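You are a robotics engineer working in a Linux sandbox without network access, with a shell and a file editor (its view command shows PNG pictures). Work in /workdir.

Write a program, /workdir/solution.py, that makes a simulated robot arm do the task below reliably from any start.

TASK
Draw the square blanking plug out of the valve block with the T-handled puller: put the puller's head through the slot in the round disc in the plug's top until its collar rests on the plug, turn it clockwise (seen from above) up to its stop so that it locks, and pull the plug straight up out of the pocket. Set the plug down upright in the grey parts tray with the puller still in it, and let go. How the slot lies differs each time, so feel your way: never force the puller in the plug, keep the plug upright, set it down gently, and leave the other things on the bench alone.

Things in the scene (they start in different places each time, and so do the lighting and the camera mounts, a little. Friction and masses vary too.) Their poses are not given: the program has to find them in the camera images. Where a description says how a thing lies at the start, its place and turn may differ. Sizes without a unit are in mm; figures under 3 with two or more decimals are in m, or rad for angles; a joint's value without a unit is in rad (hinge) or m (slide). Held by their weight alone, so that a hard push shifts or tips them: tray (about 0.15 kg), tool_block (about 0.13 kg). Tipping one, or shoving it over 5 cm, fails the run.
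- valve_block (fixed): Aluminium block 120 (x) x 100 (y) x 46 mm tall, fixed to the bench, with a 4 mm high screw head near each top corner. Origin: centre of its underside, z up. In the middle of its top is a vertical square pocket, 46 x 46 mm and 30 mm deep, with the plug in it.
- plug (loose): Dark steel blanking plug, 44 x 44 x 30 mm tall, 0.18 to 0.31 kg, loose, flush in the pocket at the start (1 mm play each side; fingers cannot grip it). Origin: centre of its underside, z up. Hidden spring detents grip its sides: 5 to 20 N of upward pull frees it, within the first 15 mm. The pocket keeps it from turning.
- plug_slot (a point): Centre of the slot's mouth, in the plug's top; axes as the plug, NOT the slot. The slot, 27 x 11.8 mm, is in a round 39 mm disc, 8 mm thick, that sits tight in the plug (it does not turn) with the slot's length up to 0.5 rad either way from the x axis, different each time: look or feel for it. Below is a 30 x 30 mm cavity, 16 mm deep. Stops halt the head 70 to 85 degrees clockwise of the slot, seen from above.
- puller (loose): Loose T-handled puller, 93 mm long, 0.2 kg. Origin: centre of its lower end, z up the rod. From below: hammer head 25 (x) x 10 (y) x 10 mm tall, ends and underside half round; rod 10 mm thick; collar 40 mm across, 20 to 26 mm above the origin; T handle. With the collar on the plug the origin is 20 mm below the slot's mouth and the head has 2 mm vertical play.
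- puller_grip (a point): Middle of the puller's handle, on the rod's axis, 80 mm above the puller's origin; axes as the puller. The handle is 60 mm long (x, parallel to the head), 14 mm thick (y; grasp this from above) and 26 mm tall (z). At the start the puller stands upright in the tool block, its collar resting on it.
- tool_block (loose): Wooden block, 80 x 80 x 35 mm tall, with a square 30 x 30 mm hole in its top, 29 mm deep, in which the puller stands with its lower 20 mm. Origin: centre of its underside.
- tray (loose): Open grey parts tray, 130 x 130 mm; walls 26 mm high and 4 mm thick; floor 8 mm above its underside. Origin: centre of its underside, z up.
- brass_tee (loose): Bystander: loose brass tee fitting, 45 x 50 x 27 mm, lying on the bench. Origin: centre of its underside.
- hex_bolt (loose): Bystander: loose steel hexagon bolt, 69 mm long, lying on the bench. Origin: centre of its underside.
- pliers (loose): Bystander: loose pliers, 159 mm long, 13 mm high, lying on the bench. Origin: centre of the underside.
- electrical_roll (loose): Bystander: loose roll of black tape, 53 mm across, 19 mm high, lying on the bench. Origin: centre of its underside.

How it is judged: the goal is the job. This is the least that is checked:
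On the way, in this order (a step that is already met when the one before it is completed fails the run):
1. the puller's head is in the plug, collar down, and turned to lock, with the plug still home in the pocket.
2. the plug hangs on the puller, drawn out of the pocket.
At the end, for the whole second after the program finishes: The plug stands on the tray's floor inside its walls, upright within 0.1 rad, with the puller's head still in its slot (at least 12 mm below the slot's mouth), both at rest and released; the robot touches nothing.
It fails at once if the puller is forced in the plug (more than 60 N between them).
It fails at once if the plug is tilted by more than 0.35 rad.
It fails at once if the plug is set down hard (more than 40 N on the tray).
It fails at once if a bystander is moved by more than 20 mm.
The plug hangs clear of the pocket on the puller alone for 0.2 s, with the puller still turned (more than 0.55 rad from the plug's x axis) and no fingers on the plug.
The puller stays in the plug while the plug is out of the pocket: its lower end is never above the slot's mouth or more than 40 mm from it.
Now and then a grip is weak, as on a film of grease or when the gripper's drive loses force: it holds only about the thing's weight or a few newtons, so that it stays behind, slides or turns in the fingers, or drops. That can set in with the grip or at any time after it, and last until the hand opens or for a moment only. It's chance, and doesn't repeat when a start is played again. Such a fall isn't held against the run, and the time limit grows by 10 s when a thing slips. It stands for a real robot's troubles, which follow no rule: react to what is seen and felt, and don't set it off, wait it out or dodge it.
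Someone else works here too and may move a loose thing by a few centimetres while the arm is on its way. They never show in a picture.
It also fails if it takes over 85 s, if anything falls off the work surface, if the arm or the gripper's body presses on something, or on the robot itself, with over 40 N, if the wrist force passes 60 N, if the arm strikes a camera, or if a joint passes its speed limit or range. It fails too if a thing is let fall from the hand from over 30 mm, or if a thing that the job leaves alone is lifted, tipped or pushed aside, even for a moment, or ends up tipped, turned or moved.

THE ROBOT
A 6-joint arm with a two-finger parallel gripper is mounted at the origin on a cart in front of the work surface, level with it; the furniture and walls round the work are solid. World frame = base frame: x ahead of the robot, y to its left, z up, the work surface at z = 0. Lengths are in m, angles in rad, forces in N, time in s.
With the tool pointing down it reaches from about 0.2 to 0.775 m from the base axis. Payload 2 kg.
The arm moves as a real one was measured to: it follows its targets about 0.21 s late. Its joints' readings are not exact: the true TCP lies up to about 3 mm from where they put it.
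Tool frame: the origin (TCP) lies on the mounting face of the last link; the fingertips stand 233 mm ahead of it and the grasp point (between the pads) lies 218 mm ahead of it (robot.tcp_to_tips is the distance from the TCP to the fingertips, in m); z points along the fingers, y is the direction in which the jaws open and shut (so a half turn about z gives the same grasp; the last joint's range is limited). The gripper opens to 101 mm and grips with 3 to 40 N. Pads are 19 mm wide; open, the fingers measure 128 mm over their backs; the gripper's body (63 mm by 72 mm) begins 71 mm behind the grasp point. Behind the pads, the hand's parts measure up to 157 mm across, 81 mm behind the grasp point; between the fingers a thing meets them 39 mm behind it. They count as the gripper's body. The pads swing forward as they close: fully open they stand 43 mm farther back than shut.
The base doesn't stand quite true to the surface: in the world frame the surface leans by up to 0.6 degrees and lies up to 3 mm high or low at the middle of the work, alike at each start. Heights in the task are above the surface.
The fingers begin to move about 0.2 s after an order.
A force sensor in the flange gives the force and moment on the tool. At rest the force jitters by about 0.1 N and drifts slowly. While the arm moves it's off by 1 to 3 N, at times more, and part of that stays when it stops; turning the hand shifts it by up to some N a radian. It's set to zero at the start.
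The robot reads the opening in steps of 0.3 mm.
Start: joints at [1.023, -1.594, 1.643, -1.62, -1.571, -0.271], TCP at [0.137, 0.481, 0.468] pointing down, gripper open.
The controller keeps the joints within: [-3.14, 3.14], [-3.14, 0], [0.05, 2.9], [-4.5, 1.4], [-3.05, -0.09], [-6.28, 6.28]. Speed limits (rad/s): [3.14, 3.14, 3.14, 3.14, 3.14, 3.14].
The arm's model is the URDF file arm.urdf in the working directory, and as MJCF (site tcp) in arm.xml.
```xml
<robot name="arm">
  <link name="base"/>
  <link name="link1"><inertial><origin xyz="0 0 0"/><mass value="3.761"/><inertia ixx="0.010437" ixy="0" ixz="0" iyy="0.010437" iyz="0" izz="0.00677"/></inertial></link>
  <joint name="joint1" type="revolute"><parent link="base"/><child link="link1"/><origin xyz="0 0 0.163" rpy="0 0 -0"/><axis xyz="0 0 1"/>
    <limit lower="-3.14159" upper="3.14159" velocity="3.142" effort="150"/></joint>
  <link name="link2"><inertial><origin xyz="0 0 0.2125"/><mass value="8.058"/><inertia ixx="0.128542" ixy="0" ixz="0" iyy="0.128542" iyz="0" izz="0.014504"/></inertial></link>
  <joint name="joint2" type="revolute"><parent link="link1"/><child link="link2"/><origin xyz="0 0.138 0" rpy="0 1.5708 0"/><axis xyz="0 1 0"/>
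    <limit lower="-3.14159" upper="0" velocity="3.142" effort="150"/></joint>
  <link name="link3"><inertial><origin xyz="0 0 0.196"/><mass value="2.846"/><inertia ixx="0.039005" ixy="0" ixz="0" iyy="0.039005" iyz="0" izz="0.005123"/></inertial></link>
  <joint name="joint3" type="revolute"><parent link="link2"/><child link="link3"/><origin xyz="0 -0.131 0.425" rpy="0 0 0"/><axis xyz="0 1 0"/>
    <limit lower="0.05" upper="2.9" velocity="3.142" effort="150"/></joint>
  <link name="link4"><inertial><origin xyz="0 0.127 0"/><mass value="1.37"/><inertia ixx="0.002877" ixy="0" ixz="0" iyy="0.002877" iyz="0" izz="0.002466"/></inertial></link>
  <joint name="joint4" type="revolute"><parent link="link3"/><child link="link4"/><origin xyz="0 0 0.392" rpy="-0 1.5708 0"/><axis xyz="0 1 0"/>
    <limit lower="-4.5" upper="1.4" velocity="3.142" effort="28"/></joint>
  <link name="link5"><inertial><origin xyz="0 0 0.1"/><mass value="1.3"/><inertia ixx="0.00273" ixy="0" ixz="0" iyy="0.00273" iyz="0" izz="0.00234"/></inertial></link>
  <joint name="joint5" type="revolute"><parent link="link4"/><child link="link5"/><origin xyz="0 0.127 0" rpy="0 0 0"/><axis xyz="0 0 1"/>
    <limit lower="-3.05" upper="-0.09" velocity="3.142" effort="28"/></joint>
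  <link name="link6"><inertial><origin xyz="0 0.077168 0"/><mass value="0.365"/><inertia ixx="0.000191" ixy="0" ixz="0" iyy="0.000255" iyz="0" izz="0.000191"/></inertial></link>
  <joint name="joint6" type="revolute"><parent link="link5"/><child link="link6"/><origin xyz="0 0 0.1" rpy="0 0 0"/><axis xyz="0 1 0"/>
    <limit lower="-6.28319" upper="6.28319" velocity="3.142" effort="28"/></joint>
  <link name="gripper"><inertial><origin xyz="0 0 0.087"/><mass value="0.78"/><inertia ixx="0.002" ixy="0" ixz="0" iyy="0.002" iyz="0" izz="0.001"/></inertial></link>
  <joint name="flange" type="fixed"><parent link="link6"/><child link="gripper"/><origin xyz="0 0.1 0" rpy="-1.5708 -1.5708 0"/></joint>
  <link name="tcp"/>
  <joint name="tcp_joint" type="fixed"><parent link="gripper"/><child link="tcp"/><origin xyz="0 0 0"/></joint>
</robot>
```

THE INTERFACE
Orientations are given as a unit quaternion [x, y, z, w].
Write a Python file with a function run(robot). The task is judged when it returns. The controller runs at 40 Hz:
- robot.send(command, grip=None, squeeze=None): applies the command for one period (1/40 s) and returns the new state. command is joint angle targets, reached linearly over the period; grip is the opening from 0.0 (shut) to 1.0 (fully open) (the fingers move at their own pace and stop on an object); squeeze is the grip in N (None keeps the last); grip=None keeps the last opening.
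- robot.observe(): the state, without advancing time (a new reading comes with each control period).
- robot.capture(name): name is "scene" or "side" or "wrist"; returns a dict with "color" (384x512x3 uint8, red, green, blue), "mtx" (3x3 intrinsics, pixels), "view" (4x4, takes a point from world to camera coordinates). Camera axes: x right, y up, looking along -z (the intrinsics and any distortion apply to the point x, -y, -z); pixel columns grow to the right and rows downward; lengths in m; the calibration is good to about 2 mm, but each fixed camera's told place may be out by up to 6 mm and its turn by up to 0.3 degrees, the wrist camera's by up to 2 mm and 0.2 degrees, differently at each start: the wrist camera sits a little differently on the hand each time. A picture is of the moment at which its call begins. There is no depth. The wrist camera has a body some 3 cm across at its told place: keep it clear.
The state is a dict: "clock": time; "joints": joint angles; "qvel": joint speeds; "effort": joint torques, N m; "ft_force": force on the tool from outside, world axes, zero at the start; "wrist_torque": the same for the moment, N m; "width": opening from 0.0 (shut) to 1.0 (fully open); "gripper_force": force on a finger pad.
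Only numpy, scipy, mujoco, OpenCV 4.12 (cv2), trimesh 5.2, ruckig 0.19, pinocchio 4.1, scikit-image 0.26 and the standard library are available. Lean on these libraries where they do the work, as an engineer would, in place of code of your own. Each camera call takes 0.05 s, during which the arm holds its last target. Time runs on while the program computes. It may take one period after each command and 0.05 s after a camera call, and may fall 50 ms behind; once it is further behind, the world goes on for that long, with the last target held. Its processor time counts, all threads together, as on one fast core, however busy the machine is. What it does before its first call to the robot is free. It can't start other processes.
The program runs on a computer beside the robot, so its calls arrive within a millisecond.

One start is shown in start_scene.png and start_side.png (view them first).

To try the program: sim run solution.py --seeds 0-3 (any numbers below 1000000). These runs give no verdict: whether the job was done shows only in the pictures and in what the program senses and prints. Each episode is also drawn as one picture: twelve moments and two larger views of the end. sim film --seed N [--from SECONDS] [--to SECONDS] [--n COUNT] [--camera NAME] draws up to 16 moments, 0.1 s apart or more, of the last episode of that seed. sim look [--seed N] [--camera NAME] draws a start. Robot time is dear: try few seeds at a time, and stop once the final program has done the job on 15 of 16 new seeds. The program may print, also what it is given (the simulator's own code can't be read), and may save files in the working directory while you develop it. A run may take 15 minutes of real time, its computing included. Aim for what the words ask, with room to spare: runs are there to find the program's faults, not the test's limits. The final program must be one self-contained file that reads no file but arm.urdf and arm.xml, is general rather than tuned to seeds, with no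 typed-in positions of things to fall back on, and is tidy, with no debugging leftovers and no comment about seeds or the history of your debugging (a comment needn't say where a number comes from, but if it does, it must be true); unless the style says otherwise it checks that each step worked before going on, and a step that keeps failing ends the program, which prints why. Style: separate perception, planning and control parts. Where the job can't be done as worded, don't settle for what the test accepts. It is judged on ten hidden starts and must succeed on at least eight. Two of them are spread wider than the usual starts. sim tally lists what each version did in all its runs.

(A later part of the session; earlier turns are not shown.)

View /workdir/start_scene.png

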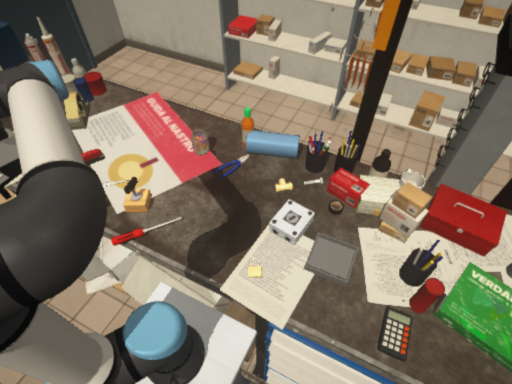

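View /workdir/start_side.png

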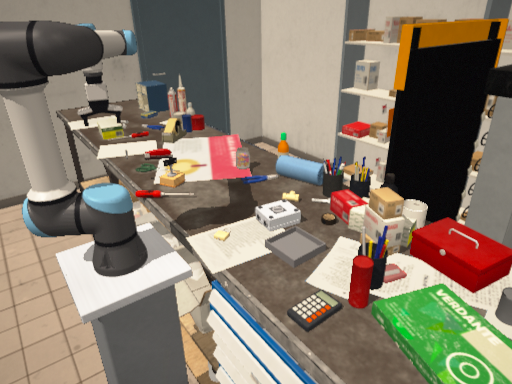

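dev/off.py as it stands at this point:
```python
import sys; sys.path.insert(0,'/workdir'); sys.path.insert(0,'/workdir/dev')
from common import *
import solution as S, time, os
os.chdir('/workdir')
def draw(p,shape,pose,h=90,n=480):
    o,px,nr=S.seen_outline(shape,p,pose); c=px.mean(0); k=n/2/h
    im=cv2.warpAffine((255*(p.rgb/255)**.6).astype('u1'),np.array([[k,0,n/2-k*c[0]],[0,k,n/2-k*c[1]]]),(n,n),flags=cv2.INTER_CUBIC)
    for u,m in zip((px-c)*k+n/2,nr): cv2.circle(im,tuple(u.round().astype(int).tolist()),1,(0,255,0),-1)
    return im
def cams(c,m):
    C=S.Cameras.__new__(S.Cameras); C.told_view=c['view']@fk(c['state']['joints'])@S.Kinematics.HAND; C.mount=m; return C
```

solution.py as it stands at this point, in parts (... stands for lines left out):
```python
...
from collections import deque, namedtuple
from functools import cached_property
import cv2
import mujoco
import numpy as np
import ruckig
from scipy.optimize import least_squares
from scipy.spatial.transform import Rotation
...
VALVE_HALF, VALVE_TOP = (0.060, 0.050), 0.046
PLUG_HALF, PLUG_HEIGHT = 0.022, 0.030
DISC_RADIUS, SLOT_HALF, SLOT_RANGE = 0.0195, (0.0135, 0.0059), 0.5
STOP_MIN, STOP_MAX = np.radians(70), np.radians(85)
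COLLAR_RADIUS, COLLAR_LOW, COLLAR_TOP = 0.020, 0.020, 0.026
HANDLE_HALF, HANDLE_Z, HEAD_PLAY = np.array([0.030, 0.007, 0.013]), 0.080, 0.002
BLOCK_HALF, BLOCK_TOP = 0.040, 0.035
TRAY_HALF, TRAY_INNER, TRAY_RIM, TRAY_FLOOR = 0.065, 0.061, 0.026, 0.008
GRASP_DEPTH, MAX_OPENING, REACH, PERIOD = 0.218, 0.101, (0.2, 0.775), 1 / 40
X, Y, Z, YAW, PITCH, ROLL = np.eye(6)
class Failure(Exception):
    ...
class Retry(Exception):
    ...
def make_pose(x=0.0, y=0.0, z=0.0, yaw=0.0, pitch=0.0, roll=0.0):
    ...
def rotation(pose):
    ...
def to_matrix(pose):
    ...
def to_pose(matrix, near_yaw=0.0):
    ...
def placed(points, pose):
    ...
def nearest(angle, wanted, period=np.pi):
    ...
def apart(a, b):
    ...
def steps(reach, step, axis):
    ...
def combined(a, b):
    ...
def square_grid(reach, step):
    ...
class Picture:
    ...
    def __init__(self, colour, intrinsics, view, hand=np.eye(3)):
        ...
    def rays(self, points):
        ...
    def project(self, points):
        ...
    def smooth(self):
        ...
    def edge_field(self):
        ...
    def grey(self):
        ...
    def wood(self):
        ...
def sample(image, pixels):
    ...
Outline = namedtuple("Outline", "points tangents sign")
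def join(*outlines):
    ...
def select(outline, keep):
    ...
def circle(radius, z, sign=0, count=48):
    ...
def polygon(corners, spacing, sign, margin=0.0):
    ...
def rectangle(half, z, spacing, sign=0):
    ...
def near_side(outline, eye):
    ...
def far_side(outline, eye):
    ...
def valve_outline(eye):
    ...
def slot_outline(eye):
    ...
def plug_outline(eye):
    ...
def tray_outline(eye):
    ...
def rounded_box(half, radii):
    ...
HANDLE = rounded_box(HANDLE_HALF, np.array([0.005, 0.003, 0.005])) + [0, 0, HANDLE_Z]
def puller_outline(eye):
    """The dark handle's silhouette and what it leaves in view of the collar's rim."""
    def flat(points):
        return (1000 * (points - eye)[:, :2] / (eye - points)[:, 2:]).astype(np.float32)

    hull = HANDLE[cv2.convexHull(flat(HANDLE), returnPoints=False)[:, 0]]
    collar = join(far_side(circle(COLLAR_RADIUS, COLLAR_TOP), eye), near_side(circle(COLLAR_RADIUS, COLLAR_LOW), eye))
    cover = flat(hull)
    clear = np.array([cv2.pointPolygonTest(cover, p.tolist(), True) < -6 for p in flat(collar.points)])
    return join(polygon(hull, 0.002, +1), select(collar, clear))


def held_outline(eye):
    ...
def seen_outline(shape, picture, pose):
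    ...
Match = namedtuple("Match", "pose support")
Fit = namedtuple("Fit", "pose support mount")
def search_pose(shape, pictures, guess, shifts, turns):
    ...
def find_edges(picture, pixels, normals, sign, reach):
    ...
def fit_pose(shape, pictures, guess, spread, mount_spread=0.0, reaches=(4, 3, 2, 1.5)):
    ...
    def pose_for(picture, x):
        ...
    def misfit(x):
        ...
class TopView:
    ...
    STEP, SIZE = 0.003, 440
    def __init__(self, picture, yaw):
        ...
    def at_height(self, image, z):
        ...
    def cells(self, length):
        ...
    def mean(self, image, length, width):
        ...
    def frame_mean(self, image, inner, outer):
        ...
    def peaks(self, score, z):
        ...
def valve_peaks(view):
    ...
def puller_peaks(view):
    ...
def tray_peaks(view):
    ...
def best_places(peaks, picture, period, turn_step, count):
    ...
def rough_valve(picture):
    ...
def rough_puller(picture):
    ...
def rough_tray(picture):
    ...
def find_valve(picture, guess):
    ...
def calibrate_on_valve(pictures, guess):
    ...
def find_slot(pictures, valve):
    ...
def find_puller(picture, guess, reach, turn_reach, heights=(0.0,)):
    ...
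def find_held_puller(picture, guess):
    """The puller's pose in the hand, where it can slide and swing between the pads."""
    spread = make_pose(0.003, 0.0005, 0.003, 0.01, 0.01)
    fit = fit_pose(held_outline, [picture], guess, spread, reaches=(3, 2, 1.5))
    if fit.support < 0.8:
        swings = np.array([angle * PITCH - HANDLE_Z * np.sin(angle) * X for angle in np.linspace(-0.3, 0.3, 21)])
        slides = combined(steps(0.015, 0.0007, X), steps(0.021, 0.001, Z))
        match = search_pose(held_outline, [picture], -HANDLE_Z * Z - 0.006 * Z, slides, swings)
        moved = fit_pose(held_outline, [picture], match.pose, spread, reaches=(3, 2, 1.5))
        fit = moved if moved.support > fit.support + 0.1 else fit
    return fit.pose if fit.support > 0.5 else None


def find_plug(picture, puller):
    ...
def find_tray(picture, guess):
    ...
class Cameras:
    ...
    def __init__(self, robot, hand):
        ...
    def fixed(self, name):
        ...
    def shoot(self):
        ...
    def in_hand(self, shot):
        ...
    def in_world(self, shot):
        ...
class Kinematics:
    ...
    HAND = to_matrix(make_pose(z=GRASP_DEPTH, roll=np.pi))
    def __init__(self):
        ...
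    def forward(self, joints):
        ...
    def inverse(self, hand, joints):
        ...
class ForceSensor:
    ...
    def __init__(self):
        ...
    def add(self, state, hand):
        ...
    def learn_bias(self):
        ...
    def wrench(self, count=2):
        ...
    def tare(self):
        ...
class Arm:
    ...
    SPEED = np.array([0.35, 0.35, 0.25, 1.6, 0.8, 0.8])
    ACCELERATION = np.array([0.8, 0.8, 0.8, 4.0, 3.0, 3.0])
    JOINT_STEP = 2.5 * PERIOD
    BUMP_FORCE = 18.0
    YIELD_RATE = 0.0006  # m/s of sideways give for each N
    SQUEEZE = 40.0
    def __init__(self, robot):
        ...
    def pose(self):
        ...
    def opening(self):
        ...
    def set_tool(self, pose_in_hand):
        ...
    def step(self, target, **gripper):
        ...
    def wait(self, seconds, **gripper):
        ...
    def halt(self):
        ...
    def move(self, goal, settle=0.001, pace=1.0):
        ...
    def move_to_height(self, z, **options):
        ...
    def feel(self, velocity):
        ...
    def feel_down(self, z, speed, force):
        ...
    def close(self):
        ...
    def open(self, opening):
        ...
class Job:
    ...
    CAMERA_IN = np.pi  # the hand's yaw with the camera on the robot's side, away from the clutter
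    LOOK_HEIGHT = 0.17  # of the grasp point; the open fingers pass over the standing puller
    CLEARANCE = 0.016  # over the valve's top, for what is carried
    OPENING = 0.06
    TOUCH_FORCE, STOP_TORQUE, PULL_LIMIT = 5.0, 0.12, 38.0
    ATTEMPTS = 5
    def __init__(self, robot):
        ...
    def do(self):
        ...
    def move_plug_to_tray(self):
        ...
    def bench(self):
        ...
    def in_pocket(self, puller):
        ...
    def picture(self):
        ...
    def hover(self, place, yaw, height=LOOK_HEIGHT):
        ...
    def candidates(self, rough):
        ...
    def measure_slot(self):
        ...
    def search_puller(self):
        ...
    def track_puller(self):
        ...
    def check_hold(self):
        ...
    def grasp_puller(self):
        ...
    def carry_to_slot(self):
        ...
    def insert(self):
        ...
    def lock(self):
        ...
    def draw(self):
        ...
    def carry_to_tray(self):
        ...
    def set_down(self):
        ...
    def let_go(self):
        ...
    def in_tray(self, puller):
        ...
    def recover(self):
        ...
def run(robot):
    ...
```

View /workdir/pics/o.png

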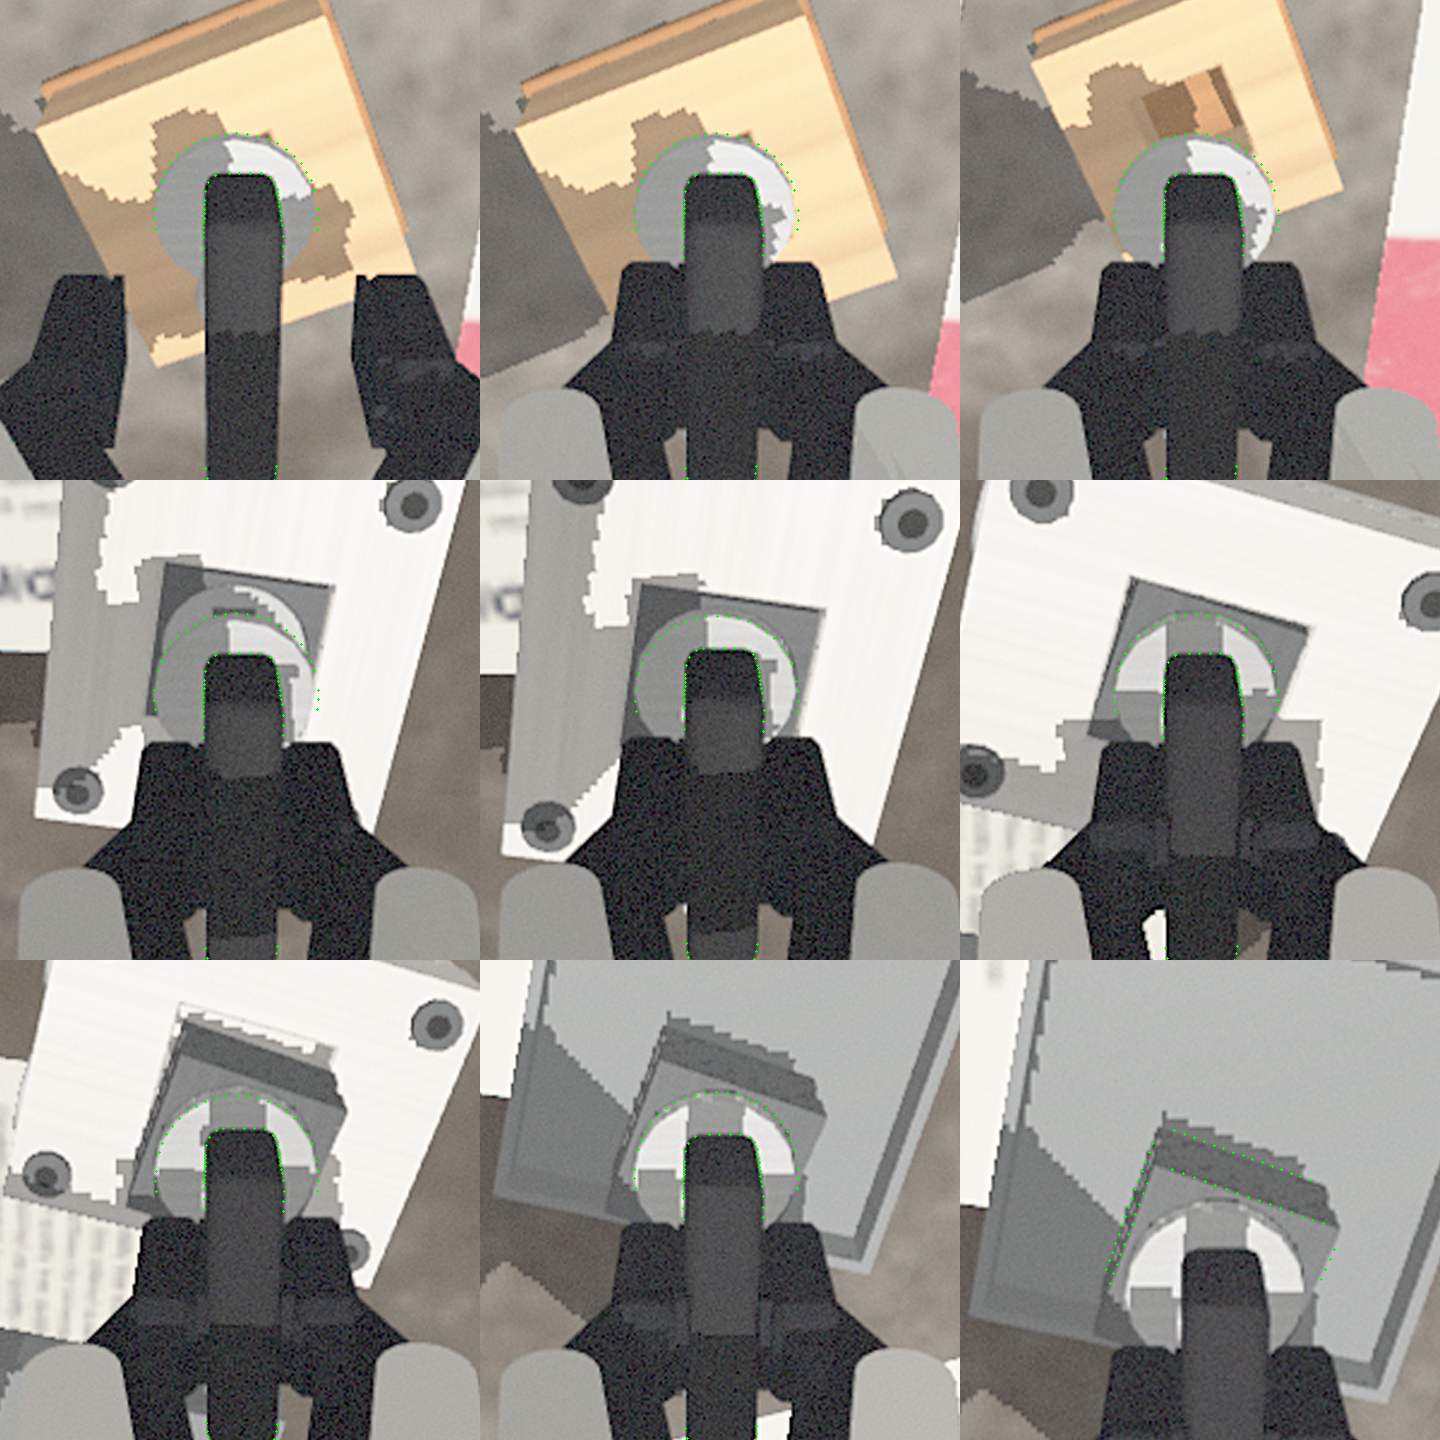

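```bash
cd /workdir; python3 - <<'E'
s=open('solution.py').read()
s=s.replace("collar = join(far_side(circle(COLLAR_RADIUS, COLLAR_TOP), eye), near_side(circle(COLLAR_RADIUS, COLLAR_LOW), eye))","collar = join(circle(COLLAR_RADIUS, COLLAR_TOP), near_side(circle(COLLAR_RADIUS, COLLAR_LOW), eye))")
s=s.replace("polygon(hull, 0.002, +1)","polygon(hull, 0.0015, +1)")
open('solution.py','w').write(s)
E
cat > dev/t3.py <<'E'
from off import *
e=pickle.load(open(sorted(glob.glob('data/c_*'))[-1],'rb')); C=cams(e['shots'][0],e['m']); ims=[]
for c in e['shots'][3:-1]:
  p=C.in_hand(c)
  for g,r in ((-.08*S.Z,(3,2,1.5)),(-.08*S.Z,(2,1.5,1)),(-.079*S.Z,(2,1.5,1))):
    f=S.fit_pose(S.held_outline,[p],g,S.make_pose(0.002, 0.0005, 0.002, 0.01, 0.01),reaches=r); print(c['tag'],f.pose*1e3,f.support)
  swings = np.array([a * S.PITCH - .08 * np.sin(a) * S.X for a in np.linspace(-0.3, 0.3, 41)]); t=time.time()
  m=S.search_pose(S.held_outline,[p],-.086*S.Z,S.combined(S.steps(.012,.0005,S.X),S.steps(.018,.001,S.Z)),swings); print('      ',m.pose*1e3,m.support,time.time()-t)
E
python3 dev/t3.py
```

```text
pre [ -0.0324  -0.1347 -79.6035   0.7816   5.4701   0.    ] 0.8333333333333334
pre [ -0.0347  -0.1545 -79.5338   1.5376   6.0387   0.    ] 0.8333333333333334
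pre [  0.0245  -0.157  -79.4279   1.9997   5.9928   0.    ] 0.8425925925925926
       [ -0.5   0.  -81.    0.    0.    0. ] 0.8044115514353662 0.2402639389038086
held [  0.1036   0.1398 -79.3195  -0.5115   9.3251   0.    ] 0.8611111111111112
held [  0.1555   0.1179 -79.2221   0.0492   9.2755   0.    ] 0.8611111111111112
held [  0.2084   0.131  -79.1572  -0.3388   8.916    0.    ] 0.8611111111111112
       [ -0.7   0.  -80.    0.   15.    0. ] 0.7681333280819174 0.23038744926452637
held [  0.0742   0.1253 -79.3963  -0.7075   9.5973   0.    ] 0.8518518518518519
held [  0.2648   0.101  -79.2614  -0.2819   7.8969   0.    ] 0.8518518518518519
held [  0.1188   0.126  -79.2687  -0.7337   9.7069   0.    ] 0.8518518518518519
       [ -0.7   0.  -80.    0.   15.    0. ] 0.7561768504589028 0.23443031311035156
hover [  0.0976   0.1193 -79.2593   0.3875   9.915    0.    ] 0.8240740740740741
hover [  0.0768   0.1021 -79.196    1.0123  10.4481   0.    ] 0.8240740740740741
hover [  0.08     0.1095 -79.2464   0.772   10.3373   0.    ] 0.8240740740740741
       [ -0.7   0.  -80.    0.   15.    0. ] 0.7354873945108023 0.22538089752197266
in [  0.603    0.1278 -79.179    0.1285   4.1071   0.    ] 0.7870370370370371
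in [  0.8143   0.0763 -78.9955   2.0779   2.4576   0.    ] 0.8055555555555556
in [  0.7104   0.1077 -79.0127   0.7301   3.627    0.    ] 0.7685185185185185
       [ -0.7   0.  -80.    0.   15.    0. ] 0.8102202420991768 0.2191603183746338
turned [  0.0478   0.0777 -79.5624   1.4885   8.9161   0.    ] 0.8611111111111112
turned [  0.1886   0.0792 -79.5115   1.2918   7.504    0.    ] 0.8425925925925926
turned [  0.1362   0.087  -79.4835   1.3454   8.3757   0.    ] 0.8611111111111112
       [ -1.2   0.  -81.    0.   15.    0. ] 0.7744341594627236 0.21865177154541016
out [  0.343    0.1113 -79.6048   0.1361   5.0002   0.    ] 0.8518518518518519
out [  0.4499   0.1077 -79.5206   0.0647   4.1892   0.    ] 0.8611111111111112
out [  0.4416   0.1136 -79.4071   0.1419   4.7644   0.    ] 0.8888888888888888
       [ -2.8996   0.     -82.       0.      30.       0.    ] 0.7686597865720792 0.20812535285949707
tray [  0.4762   0.1124 -79.818    0.2222   2.4643   0.    ] 0.8888888888888888
tray [  0.5284   0.0955 -79.8398   0.6059   1.7476   0.    ] 0.8796296296296297
tray [  0.5034   0.1015 -79.7625   0.3269   2.5246   0.    ] 0.8888888888888888
       [ -0.2   0.  -80.    0.   15.    0. ] 0.7754641274152541 0.21608257293701172
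```

```bash
cd /workdir; python3 - <<'E'
s=open('solution.py').read()
s=s.replace("reaches=(3, 2, 1.5))","reaches=(2, 1.5, 1))").replace("if fit.support < 0.8:","if fit.support < 0.7:").replace("make_pose(0.003, 0.0005, 0.003, 0.01, 0.01)","make_pose(0.002, 0.0005, 0.002, 0.01, 0.01)")
s=s.replace("slides = combined(steps(0.015, 0.0007, X), steps(0.021, 0.001, Z))","slides = combined(steps(0.012, 0.0006, X), steps(0.018, 0.001, Z))")
open('solution.py','w').write(s)
E
cat > dev/rec.py <<'E'
import sys,os,pickle,numpy as np; sys.path.insert(0,'/workdir')
import solution as S
np.set_printoptions(precision=1,suppress=True,linewidth=160)
class R:
    def __init__(s,r): s.r=r; s.log=[]; s.shots=[]; s.ev=[]; s.st=r.observe()
    def observe(s): return s.r.observe()
    def send(s,c,**k): s.st=s.r.send(c,**k); s.log.append((np.array(c),s.st)); return s.st
    def capture(s,n): c=s.r.capture(n); s.shots.append(dict(c,name=n,state=s.st)); return c
def run(robot):
    r=R(robot)
    def wrap(o,n,res):
        f=getattr(o,n)
        def g(*a,**k):
            if not res: r.ev.append((r.st['clock'],n,None,len(r.shots)-1))
            v=f(*a,**k)
            if res: r.ev.append((r.st['clock'],n,v,len(r.shots)-1))
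            return v
        setattr(o,n,g)
    for n in 'search_puller grasp_puller carry_to_slot insert lock draw carry_to_tray set_down let_go recover'.split():
        if hasattr(S.Job,n): wrap(S.Job,n,0)
    for n in 'fit_pose search_pose'.split():
        f=getattr(S,n)
        def g(shape,*a,f=f,n=n,**k):
            v=f(shape,*a,**k); r.ev.append((r.st['clock'],n+':'+shape.__name__,tuple(v),len(r.shots)-1)); return v
        setattr(S,n,g)
    try: S.run(r)
    finally:
        key='%.4f'%r.shots[1]['view'][0,3]; print('rec',key)
        pickle.dump(dict(log=r.log,shots=r.shots,ev=r.ev),open('/workdir/data/r%s.pkl'%key,'wb'))
E
cat > dev/show.py <<'E'
from off import *
e=pickle.load(open('/workdir/data/r%s.pkl'%sys.argv[1],'rb'))
np.set_printoptions(precision=1)
if len(sys.argv)==2:
    for t,n,v,k in e['ev']:
        if v is None: print('%.2f'%t,n)
        elif n.startswith('fit') or 'plug' in n: print('   %.2f'%t,k,n,v[0]*1e3,'%.2f'%v[1])
else:
    t0,t1,st=map(float,sys.argv[2:5])
    for c,s in [l for l in e['log'] if t0<=l[1]['clock']<=t1][::int(st)]:
        P=lambda q:S.to_pose(fk(q)@S.Kinematics.HAND,np.pi)[:4]*1e3
        print('%.2f'%s['clock'],P(c),P(s['joints'])-P(c),s['ft_force'],s['wrist_torque']*100,'%.1f %.1f'%(s['width']*101,s['gripper_force']))
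    ims=[c['color'].copy() for c in e['shots'] if t0<=c['state']['clock']<=t1][:12]
    if ims: save('o',grid(ims,4))
E
sim run dev/rec.py --seeds 0-3
```

```text
seed 0: ran (35.0 s, 2.33 s of it while the program computed)
  peaks (forces smoothed over 0.04 s; joint_speed as a share of its limit): {'wrist_N': 11.57, 'joint_speed': 0.67}
  printed:
    Done: the plug stands in the tray with the puller in it.
    rec -0.1933
seed 1: ran (35.32 s, 2.09 s of it while the program computed)
  peaks (forces smoothed over 0.04 s; joint_speed as a share of its limit): {'wrist_N': 11.82, 'joint_speed': 0.5}
  printed:
    Done: the plug stands in the tray with the puller in it.
    rec -0.1967
seed 2: ran (35.93 s, 2.17 s of it while the program computed)
  peaks (forces smoothed over 0.04 s; joint_speed as a share of its limit): {'wrist_N': 14.26, 'joint_speed': 0.71}; upsets: ['tray was moved 19 mm at 27.9 s']
  printed:
    Done: the plug stands in the tray with the puller in it.
    rec -0.2076
seed 3: ran (35.63 s, 2.33 s of it while the program computed)
  peaks (forces smoothed over 0.04 s; joint_speed as a share of its limit): {'wrist_N': 12.32, 'joint_speed': 0.63}; upsets: ['tray was moved 25 mm at 27.1 s']
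  printed:
    Done: the plug stands in the tray with the puller in it.
    rec -0.2080
seed 0 drawn, picture: /workdir/pics/film_28_0.png
seed 1 drawn, picture: /workdir/pics/film_28_1.png
seed 2 drawn, picture: /workdir/pics/film_28_2.png
seed 3 drawn, picture: /workdir/pics/film_28_3.png
4 run
```

View /workdir/pics/film_28_3.png

```bash
cd /workdir/dev; python3 show.py -0.2080; python3 show.py -0.2076;  python3 show.py -0.2076 15 35 8
```

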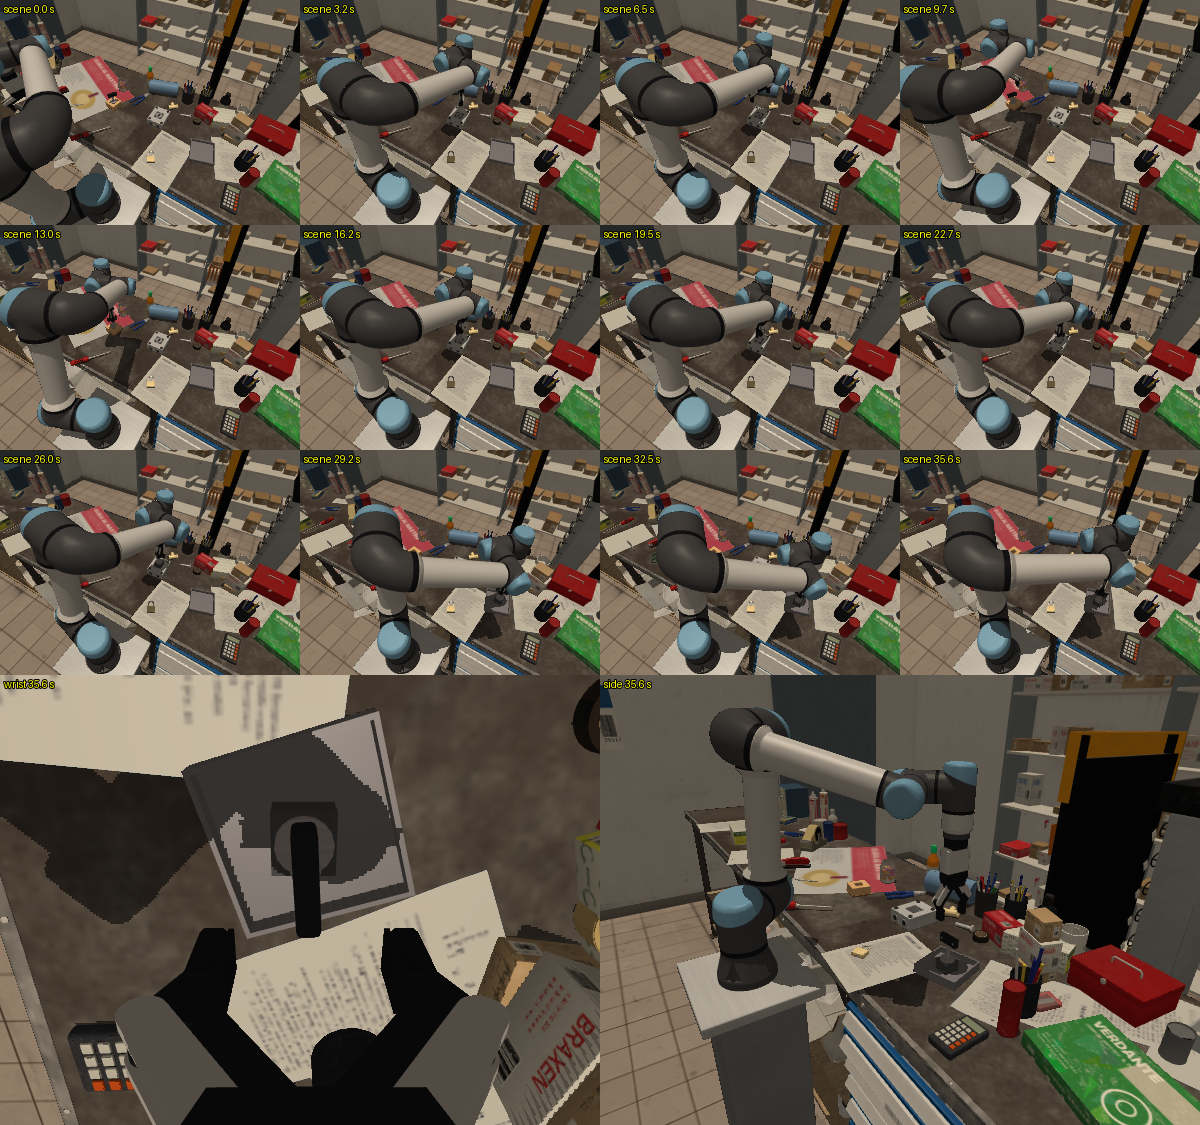

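```text
   2.30 2 fit_pose:valve_outline [554.3  13.   44.2  54.9   0.    0. ] 1.00
   5.69 4 fit_pose:valve_outline [554.8  11.4  44.   53.4   0.    0. ] 0.94
   5.69 4 fit_pose:slot_outline [ 554.9   11.4   44.  -131.3    0.     0. ] 0.67
6.37 search_puller
   8.12 5 fit_pose:puller_outline [ 519.5  323.3   13.7 2566.7    0.     0. ] 0.93
8.12 grasp_puller
   10.64 6 fit_pose:puller_outline [ 519.7  323.6   13.8 2561.     0.     0. ] 0.86
   11.54 7 fit_pose:puller_outline [ 519.7  323.6   13.5 2562.7    0.     0. ] 0.84
12.47 carry_to_slot
   12.97 8 fit_pose:held_outline [ -0.4   0.1 -79.4  -0.8  10.2   0. ] 0.83
15.22 insert
   15.22 9 fit_pose:held_outline [ -0.4   0.  -79.3  -0.4  11.6  -0. ] 0.80
   19.32 10 fit_pose:held_outline [  0.1   0.  -79.1  -0.1   6.2  -0. ] 0.85
19.32 lock
23.64 draw
   25.09 11 fit_pose:held_outline [  1.    0.  -78.8   0.6  -3.3  -0. ] 0.81
   25.82 12 fit_pose:held_outline [  1.3   0.  -78.7   1.   -6.7  -0. ] 0.82
25.82 carry_to_tray
   26.29 13 fit_pose:held_outline [  1.6   0.  -78.6   1.  -10.2   0. ] 0.82
   26.29 14 search_pose:plug_outline [ 555.    12.    85.6 1574.9    0.     0. ] 0.67
   28.14 15 fit_pose:tray_outline [ 453.1 -274.6   -1.6  287.5    0.     0. ] 0.82
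28.14 set_down
   28.14 16 fit_pose:held_outline [  1.6   0.  -78.7   1.  -11.3   0. ] 0.80
   29.09 17 fit_pose:tray_outline [ 453.4 -274.8   -1.8  288.     0.     0. ] 0.85
   29.09 18 fit_pose:held_outline [  1.7   0.  -78.7   0.4 -11.3   0. ] 0.81
32.34 let_go
   33.94 19 fit_pose:puller_outline [ 452.7 -274.9   18.2 1628.1   -0.     0.3] 0.85
   33.94 20 fit_pose:tray_outline [ 453.2 -274.6   -1.8  287.     0.     0. ] 0.95
   2.15 2 fit_pose:valve_outline [ 534.9   63.5   43.6 -190.4    0.     0. ] 0.95
   5.53 4 fit_pose:valve_outline [ 534.7   63.4   43.  -193.2    0.     0. ] 0.98
   5.53 4 fit_pose:slot_outline [534.8  63.4  43.   83.1   0.    0. ] 1.00
6.22 search_puller
   7.82 5 fit_pose:puller_outline [ 454.7  322.1   13.3 2617.8    0.     0. ] 0.98
7.82 grasp_puller
   10.20 6 fit_pose:puller_outline [ 454.9  322.2   12.9 2620.3    0.     0. ] 0.94
   11.10 7 fit_pose:puller_outline [ 454.8  322.2   12.9 2617.8    0.     0. ] 0.87
12.03 carry_to_slot
   12.53 8 fit_pose:held_outline [ -0.1   0.3 -78.7  -1.9   7.1   0. ] 0.94
14.62 insert
   14.62 9 fit_pose:held_outline [ -0.2   0.2 -79.2  -1.1   7.2  -0. ] 0.94
   18.85 10 fit_pose:held_outline [  0.1   0.3 -78.9  -0.7   3.6  -0. ] 0.90
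18.85 lock
23.60 draw
   25.07 11 fit_pose:held_outline [ -1.1   0.4 -82.2   7.4  25.1  -0. ] 0.83
   25.95 12 fit_pose:held_outline [ -1.3   0.4 -82.4   7.9  26.1   0. ] 0.93
25.95 carry_to_tray
   26.43 13 fit_pose:held_outline [ -1.4   0.4 -82.6   1.9  26.8   0. ] 0.94
   26.43 14 search_pose:plug_outline [ 535.2   63.4   84.3 1247.2    0.     0. ] 0.90
   28.51 15 fit_pose:tray_outline [ 367.9 -333.    -2.4   92.     0.     0. ] 0.84
28.51 set_down
   28.51 16 fit_pose:held_outline [ -1.4   0.4 -82.7  -1.1  26.2   0. ] 0.91
   29.49 17 fit_pose:tray_outline [ 367.9 -333.2   -2.2   89.9    0.     0. ] 0.84
   29.49 18 fit_pose:held_outline [ -1.4   0.4 -82.7   0.9  26.3   0. ] 0.94
32.71 let_go
   34.28 19 fit_pose:puller_outline [ 368.4 -331.7   17.  1736.4   -0.    -0. ] 0.91
   34.28 20 fit_pose:tray_outline [ 367.9 -332.9   -2.3   90.8    0.     0. ] 0.84
15.00 [ 535.1   63.6  128.2 3225.8] [0.  0.1 5.8 0.3] [-1.6  2.9 -1.7] [-1.7 -1.9  2.3] 13.6 32.4
15.20 [ 535.1   63.6  128.2 3225.8] [-0.2  0.   1.   0.1] [-1.7  2.6 -2. ] [-1.2 -3.3  1.9] 13.6 32.4
15.40 [ 535.1   63.6  128.  3225.8] [-0.1  0.   0.2  0. ] [-1.4  2.6 -1.5] [-0.5 -2.6  1.3] 13.6 32.4
15.60 [ 535.1   63.6  126.4 3225.8] [-0.1  0.   1.2  0. ] [-1.8  2.6 -1.5] [-1.3 -2.4  2.5] 13.6 32.4
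15.80 [ 535.1   63.6  124.8 3225.8] [-0.1  0.   1.4 -0. ] [-1.4  2.8 -1.6] [-2.2 -1.3  3. ] 13.6 32.4
16.00 [ 535.1   63.6  123.2 3225.8] [-0.1  0.   1.4 -0. ] [-1.8  2.6 -1.5] [ 0.1 -2.   2.3] 13.6 32.4
16.20 [ 535.1   63.6  121.6 3225.8] [-0.1  0.   1.4 -0. ] [-1.4  2.6 -1.4] [-0.6 -2.7  1.6] 13.6 32.4
16.40 [ 535.1   63.6  120.  3225.8] [-0.1  0.   1.4 -0. ] [-0.9  2.4 -2. ] [-1.3 -2.5  2.4] 13.6 32.4
16.60 [ 535.1   63.6  118.4 3225.8] [-0.1  0.   1.4 -0. ] [-1.5  2.4 -1.6] [-0.9 -2.3  2.4] 13.6 32.4
16.80 [ 535.1   63.6  116.8 3225.8] [-0.1  0.   1.4 -0. ] [-1.5  2.1 -1.9] [-1.  -2.2  2.5] 13.6 32.4
17.00 [ 535.1   63.6  114.8 3225.8] [-0.1  0.   1.8  0. ] [-1.2  1.8 -2.2] [-2.3 -2.   1.8] 13.6 32.4
17.20 [ 535.1   63.6  112.4 3225.8] [-0.1  0.   2.2  0. ] [-1.5  2.3 -2.1] [-1.7 -2.1  1.7] 13.6 32.4
17.40 [ 535.1   63.6  110.  3225.8] [-0.1  0.   2.2  0. ] [-1.7  2.5 -2.1] [-0.9 -2.9  2.6] 13.6 32.4
17.60 [ 535.1   63.6  107.6 3225.8] [-0.1  0.   2.2 -0. ] [-1.   2.1 -1.7] [-2.1 -1.9  2.3] 13.6 32.4
17.80 [ 535.1   63.6  106.4 3225.8] [-0.1  0.   1.2  0. ] [-1.5  2.1 -1.7] [-1.  -1.9  2.6] 13.6 32.4
18.00 [ 535.1   63.6  105.6 3225.8] [-0.1  0.   0.7 -0. ] [-1.3  2.2 -1.8] [-1.2 -2.6  1.5] 13.6 32.4
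18.20 [ 535.1   63.6  104.8 3225.8] [-0.1  0.   0.6 -0. ] [-1.4  2.4 -1.3] [-0.7 -2.1  1.8] 13.6 32.4
18.40 [ 535.1   63.6  104.  3225.8] [-0.1  0.   0.6 -0. ] [-1.2  2.8 -1.6] [ 0.9 -1.4  2.3] 13.6 32.4
18.60 [ 535.1   63.6  103.2 3225.8] [-0.1  0.   0.6  0. ] [-1.4  2.8 -2. ] [-1.  -2.4  3. ] 13.6 32.4
18.80 [ 535.1   63.6  102.4 3225.8] [ 0.  -0.   0.8 -0. ] [-2.2  2.4  3.2] [-8.  29.3  2.7] 13.6 32.3
19.05 [ 535.1   63.5  103.2 3120.8] [ 0.1  0.1 -0.  90.7] [-1.7  2.5  0.8] [-0.5 -2.   4. ] 13.6 31.9
19.25 [ 535.2   63.4  103.2 2980.8] [ -0.    0.1  -0.  131.3] [-1.3  2.2  0.6] [-0.1 -2.8  3. ] 13.6 31.8
19.45 [ 535.2   63.3  103.2 2840.8] [ -0.    0.1   0.  138.3] [-0.7  2.7 -0.2] [-2.8 -0.6  2.7] 13.6 31.8
19.65 [ 535.2   63.2  103.2 2700.8] [ -0.    0.1  -0.  139.4] [-0.4  2.2 -0.1] [-3.5 -0.2  3.3] 13.6 31.8
19.85 [ 535.2   63.1  103.2 2560.8] [  0.    0.1  -0.  139.5] [-1.1  1.5 -0.2] [-3.2 -3.4  4.7] 13.6 31.7
20.05 [ 535.2   63.   103.2 2420.8] [  0.    0.1   0.  139.5] [-0.5  1.4  0.1] [-5.  -1.9  2.9] 13.6 31.7
20.25 [ 535.1   62.9  103.2 2280.8] [  0.    0.1   0.  139.5] [0.4 1.7 0.1] [-5.6 -2.   2.3] 13.6 31.7
20.45 [ 535.1   62.8  103.2 2140.8] [  0.1   0.1   0.  139.5] [0.1 1.3 0.5] [-4.8 -2.7  2.5] 13.6 31.7
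20.65 [ 535.    62.8  103.2 2042. ] [ 0.1  0.1  0.  99. ] [0.1 1.8 0.3] [-4.8 -0.7  1.3] 13.6 31.6
20.85 [ 535.    62.7  103.2 2012. ] [ 0.   0.   0.  42.8] [0.1 0.9 0.2] [-4.1  0.4  1.9] 13.6 31.6
21.05 [ 535.    62.7  103.2 1982. ] [ 0.  -0.   0.  31.9] [0.2 1.9 0.4] [-5.2  0.6  3.5] 13.6 31.6
21.25 [ 535.    62.7  103.2 1952. ] [ 0.   0.   0.  30.2] [-0.1  1.2  0.2] [-4.7 -0.6  2.8] 13.6 31.6
21.45 [ 535.    62.7  103.2 1922. ] [ 0.  0.  0. 30.] [-0.   0.7  0.3] [-4.5  0.7  1.3] 13.6 31.6
21.65 [ 535.    62.7  103.2 1892. ] [ 0.   0.   0.  29.9] [-0.   0.5  0.5] [-3.5 -0.6  2. ] 13.6 31.6
21.85 [ 534.9   62.7  103.2 1862. ] [ 0.1 -0.   0.  29.9] [0.7 0.1 0.1] [ -6.2 -12.7   1.5] 13.6 31.6
22.05 [ 534.9   62.6  103.2 1832. ] [ 0.1 -0.   0.1 29.9] [ 1.4 -0.1  0.1] [ -6.5 -21.4   2. ] 13.6 31.6
22.25 [ 535.    62.6  103.2 1802. ] [ 0.1 -0.   0.1 29.9] [1.  0.6 0.7] [ -6.3 -28.6   3.2] 13.6 31.6
22.45 [ 535.    62.6  103.2 1772. ] [ 0.1 -0.   0.1 29.9] [0.6 0.3 0.8] [ -2.6 -19.    3.6] 13.6 31.6
22.65 [ 535.    62.6  103.2 1742. ] [ 0.1  0.   0.1 30. ] [0.1 0.3 1.1] [-1.8 -8.4  7.5] 13.6 32.6
22.85 [ 535.    62.6  103.2 1712. ] [ 0.1 -0.   0.1 30. ] [0.3 0.5 1. ] [-2.1 -2.4  8.3] 13.6 33.0
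23.05 [ 535.    62.6  103.2 1682. ] [ 0.1 -0.   0.1 30. ] [-0.   0.6  1.5] [-1.2 -7.3 12. ] 13.6 34.0
23.25 [ 535.1   62.6  103.3 1697.3] [  0.    0.    0.  -13.6] [0.9 0.8 0.9] [  3.7 -19.6  14.8] 13.9 32.4
23.45 [ 535.1   62.6  103.3 1713.3] [  0.    0.    0.  -17.1] [0.3 0.6 0.6] [ 7.2 -9.3  7.6] 13.9 31.3
23.65 [ 535.1   62.6  103.9 1725.3] [ -0.    0.   -0.6 -12.1] [0.4 1.1 0.5] [ 8.1 -1.1  2.7] 13.9 30.4
23.85 [ 535.1   62.6  106.3 1725.3] [-0.1  0.  -2.2 -2.4] [ 0.4 -0.1 -1.6] [ 0.1 -7.8  6.2] 13.9 28.3
24.05 [ 535.1   62.6  108.7 1725.3] [-0.1  0.  -2.5 -0.2] [ 1.4  0.7 -2.6] [  4.2 -35.9  18.9] 13.0 28.1
24.25 [ 535.2   62.6  111.1 1725.3] [-0.4  0.1 -2.9  0.1] [ 2.3  0.6 -8.5] [ -2.1 -63.2  20.8] 12.7 36.2
24.45 [ 535.4   62.6  113.5 1725.3] [-0.6  0.1 -3.1  0.2] [  2.3   0.2 -10.7] [ -3.5 -70.1  20.8] 12.7 35.8
24.65 [ 535.7   62.6  115.9 1725.3] [-0.9  0.1 -3.4  0.2] [  2.2  -0.2 -12.4] [ -6.6 -69.3  20.3] 12.7 36.1
24.85 [ 535.8   62.6  118.3 1725.3] [-0.7  0.1 -3.2  0.2] [ 0.4  0.2 -9.4] [ -0.9 -20.5  19. ] 12.7 36.6
25.05 [ 535.8   62.6  120.7 1725.3] [-0.6  0.1 -3.2  0.2] [ 0.4  0.2 -9.7] [-2.  -8.3 20.8] 12.7 36.6
25.30 [ 535.8   62.6  125.3 1725.3] [-0.6  0.1 -4.8  0.2] [  0.6   0.8 -10.6] [ -1.5 -13.7  19.8] 12.7 36.6
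25.50 [ 535.8   62.6  130.3 1725.3] [-0.4  0.1 -5.3  0.2] [-1.3  0.6 -2.8] [ 5.4 30.3 19.6] 12.7 37.5
25.70 [ 535.8   62.6  135.3 1725.3] [-0.4  0.1 -5.5  0.2] [-0.3  0.5 -6.4] [ 3.9  4.1 19.3] 12.7 37.0
25.90 [ 535.8   62.6  140.3 1725.3] [-0.4  0.1 -5.5  0.2] [ 0.6  0.2 -6.4] [ 4.6  2.7 17.5] 12.7 37.0
26.15 [ 535.8   62.6  144.8 1725.3] [-0.2  0.  -4.5  0. ] [ 0.6  0.3 -4.9] [ 2.1 -5.4 -0.8] 12.7 37.2
26.35 [ 535.8   62.6  151.4 1725.3] [-0.3  0.  -5.9 -0. ] [ 0.1  0.5 -4.6] [-2.2  6.7  1.8] 12.7 37.2
26.78 [ 534.7   60.5  151.4 1725.3] [ 0.8  2.1 -0.5 -0. ] [-0.1 -0.5 -4.6] [ 0.1 -0.6  0.3] 12.7 37.2
26.98 [ 522.    34.4  151.4 1725.3] [10.8 22.8 -0.5  0.3] [ 0.1  1.9 -5.1] [18.1 -9.2  0.6] 12.7 37.2
27.18 [ 494.   -23.1  151.4 1725.3] [25.4 51.8 -0.3  0.6] [ 0.6  2.1 -4.7] [ 24.9 -11.9   0.3] 12.7 37.2
27.38 [ 459.8  -93.3  151.5 1725.3] [33.4 65.7 -0.1  0.5] [ 0.1  1.7 -4.6] [ 5.6 -5.   0.9] 12.7 37.2
27.58 [ 425.6 -163.6  151.5 1725.3] [35.3 68.1 -0.1  0.2] [-0.1  0.3 -5.2] [-4.6 -0.   0.8] 12.7 37.2
27.78 [ 391.4 -233.9  151.5 1725.3] [35.8 68.7 -0.2  0. ] [ 0.6  0.  -4.1] [-5.9  0.2  1.1] 12.7 37.2
27.98 [ 362.2 -293.7  151.5 1725.3] [31.3 59.5 -0.3 -0.2] [ 0.7  0.2 -4.6] [-18.4   4.7   1.1] 12.7 37.2
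28.18 [ 348.2 -322.6  151.6 1725.3] [17.4 33.  -0.3 -0.6] [-0.7 -0.9 -4. ] [-32.8  11.5   1.2] 12.7 37.2
28.38 [ 346.7 -325.7  151.6 1725.3] [ 4.2  8.2 -0.3 -0.7] [-0.1  0.  -4.2] [-28.2  10.1   0.4] 12.7 37.2
28.89 [ 347.1 -325.8  151.1 1725.3] [-0.5  0.4  0.1 -0. ] [ 1.   0.4 -4.3] [-7.2 -0.5  0.7] 12.7 37.2
29.09 [ 360.3 -330.7  137.  1725.3] [-11.4   4.3  11.8  -0.1] [-0.4  0.4 -4.2] [-2.3 11.5  0.5] 12.7 37.2
29.29 [ 368.5 -333.7  128.3 1725.3] [-8.2  3.   8.3 -0.1] [ 0.   0.3 -4.6] [-11.3  -8.4   1.2] 12.7 37.2
29.49 [ 368.5 -333.7  128.3 1725.3] [-1.7  0.8  1.2  0.1] [ 0.6  0.3 -4.3] [-10.   -6.6  -0.8] 12.7 37.2
30.01 [ 368.5 -333.7  125.1 1725.3] [-0.1  0.2  2.7 -0. ] [-0.3  0.6 -3.9] [-8.  -2.1  0.4] 12.7 37.2
30.21 [ 368.5 -333.7  113.2 1725.3] [-0.1  0.2  9.9 -0. ] [-0.1  1.1 -4.2] [-6.8  0.5  1.7] 12.7 37.2
30.41 [ 368.5 -333.7  107.4 1725.3] [-0.2  0.2  5.9 -0. ] [-0.   0.8 -4.4] [-7.5 -0.4  0.4] 12.7 37.2
30.61 [ 368.5 -333.7  107.3 1725.3] [-0.2  0.3  0.8 -0. ] [ 0.1  0.6 -4.6] [-8.2  0.3  0.5] 12.7 37.2
30.81 [ 368.5 -333.7  106.5 1725.3] [-0.2  0.2  0.5 -0. ] [ 0.3  0.4 -4.5] [-8.9 -0.1  0.6] 12.7 37.2
31.01 [ 368.5 -333.7  105.7 1725.3] [-0.2  0.2  0.5 -0. ] [ 0.1  0.4 -4.1] [-7.3  0.1  1. ] 12.7 37.2
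31.21 [ 368.5 -333.7  104.9 1725.3] [-0.1  0.2  0.5 -0. ] [ 0.   0.1 -4.2] [-8.2 -2.   0.8] 12.7 37.2
31.41 [ 368.5 -333.7  104.1 1725.3] [-0.2  0.2  0.4 -0. ] [ 0.3  0.6 -4.3] [-7.9  0.3  1.8] 12.7 37.2
31.61 [ 368.5 -333.7  103.3 1725.3] [-0.2  0.2  0.5 -0. ] [ 0.3  0.6 -4.7] [-7.1 -0.9  0.9] 12.7 37.2
31.81 [ 368.5 -333.7  102.5 1725.3] [-0.1  0.2  0.5  0. ] [ 0.5  0.9 -3.1] [-1.2 -0.4  1.1] 12.7 37.2
32.01 [ 368.5 -333.7  101.7 1725.3] [-0.1  0.1  0.6 -0. ] [-0.1  0.9 -1.8] [-6.5  6.3  1.1] 12.7 37.5
32.21 [ 368.5 -333.7  100.9 1725.3] [-0.1  0.1  0.6 -0. ] [-0.1  0.7 -2.1] [-5.4  6.7  2.4] 12.7 37.5
32.41 [ 368.4 -333.6  101.  1725.3] [ 0. -0. -0.  0.] [-0.8  1.9  3.9] [48.1 31.4  0. ] 12.7 38.4
32.61 [ 368.4 -333.6  101.  1725.3] [0. 0. 0. 0.] [-0.7  1.7  2.4] [35.5 20.8  0.7] 12.7 38.2
32.81 [ 368.4 -333.6  101.  1725.3] [0. 0. 0. 0.] [-0.4  1.4  1. ] [21.4 11.   1.2] 12.7 38.0
33.01 [ 368.4 -333.6  101.  1725.3] [-0.  0. -0. -0.] [ 0.   0.  -0.1] [-3.4 -0.7  1.5] 24.1 0.0
33.21 [ 368.4 -333.6  101.  1725.3] [-0. -0. -0. -0.] [-0.2  0.5  0.1] [-3.9 -0.7  1.2] 49.5 0.0
33.41 [ 368.4 -333.6  103.1 1725.3] [-0.   0.  -2.1 -0. ] [-0.2  0.6 -0.2] [-4.6 -0.8  0.1] 60.1 0.0
33.61 [ 368.4 -333.6  128.4 1725.3] [ -0.1   0.1 -22.1  -0. ] [ 0.4  0.4 -0.4] [-3.5 -0.7  1.4] 60.1 0.0
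33.81 [ 368.4 -333.6  161.9 1725.3] [  0.1  -0.2 -30.8  -0. ] [ 0.1  0.6 -0.7] [-4.5 -0.9  0.9] 60.1 0.0
34.01 [ 368.4 -333.6  170.  1725.3] [  0.3  -0.4 -11.6   0. ] [0.3 0.4 0.6] [-3.2 -0.2  0.2] 60.1 0.0
34.21 [ 368.4 -333.6  170.  1725.3] [ 0.1 -0.1 -1.9  0. ] [ 0.4  0.6 -0.2] [-3.1 -0.1  1.2] 60.1 0.0
```

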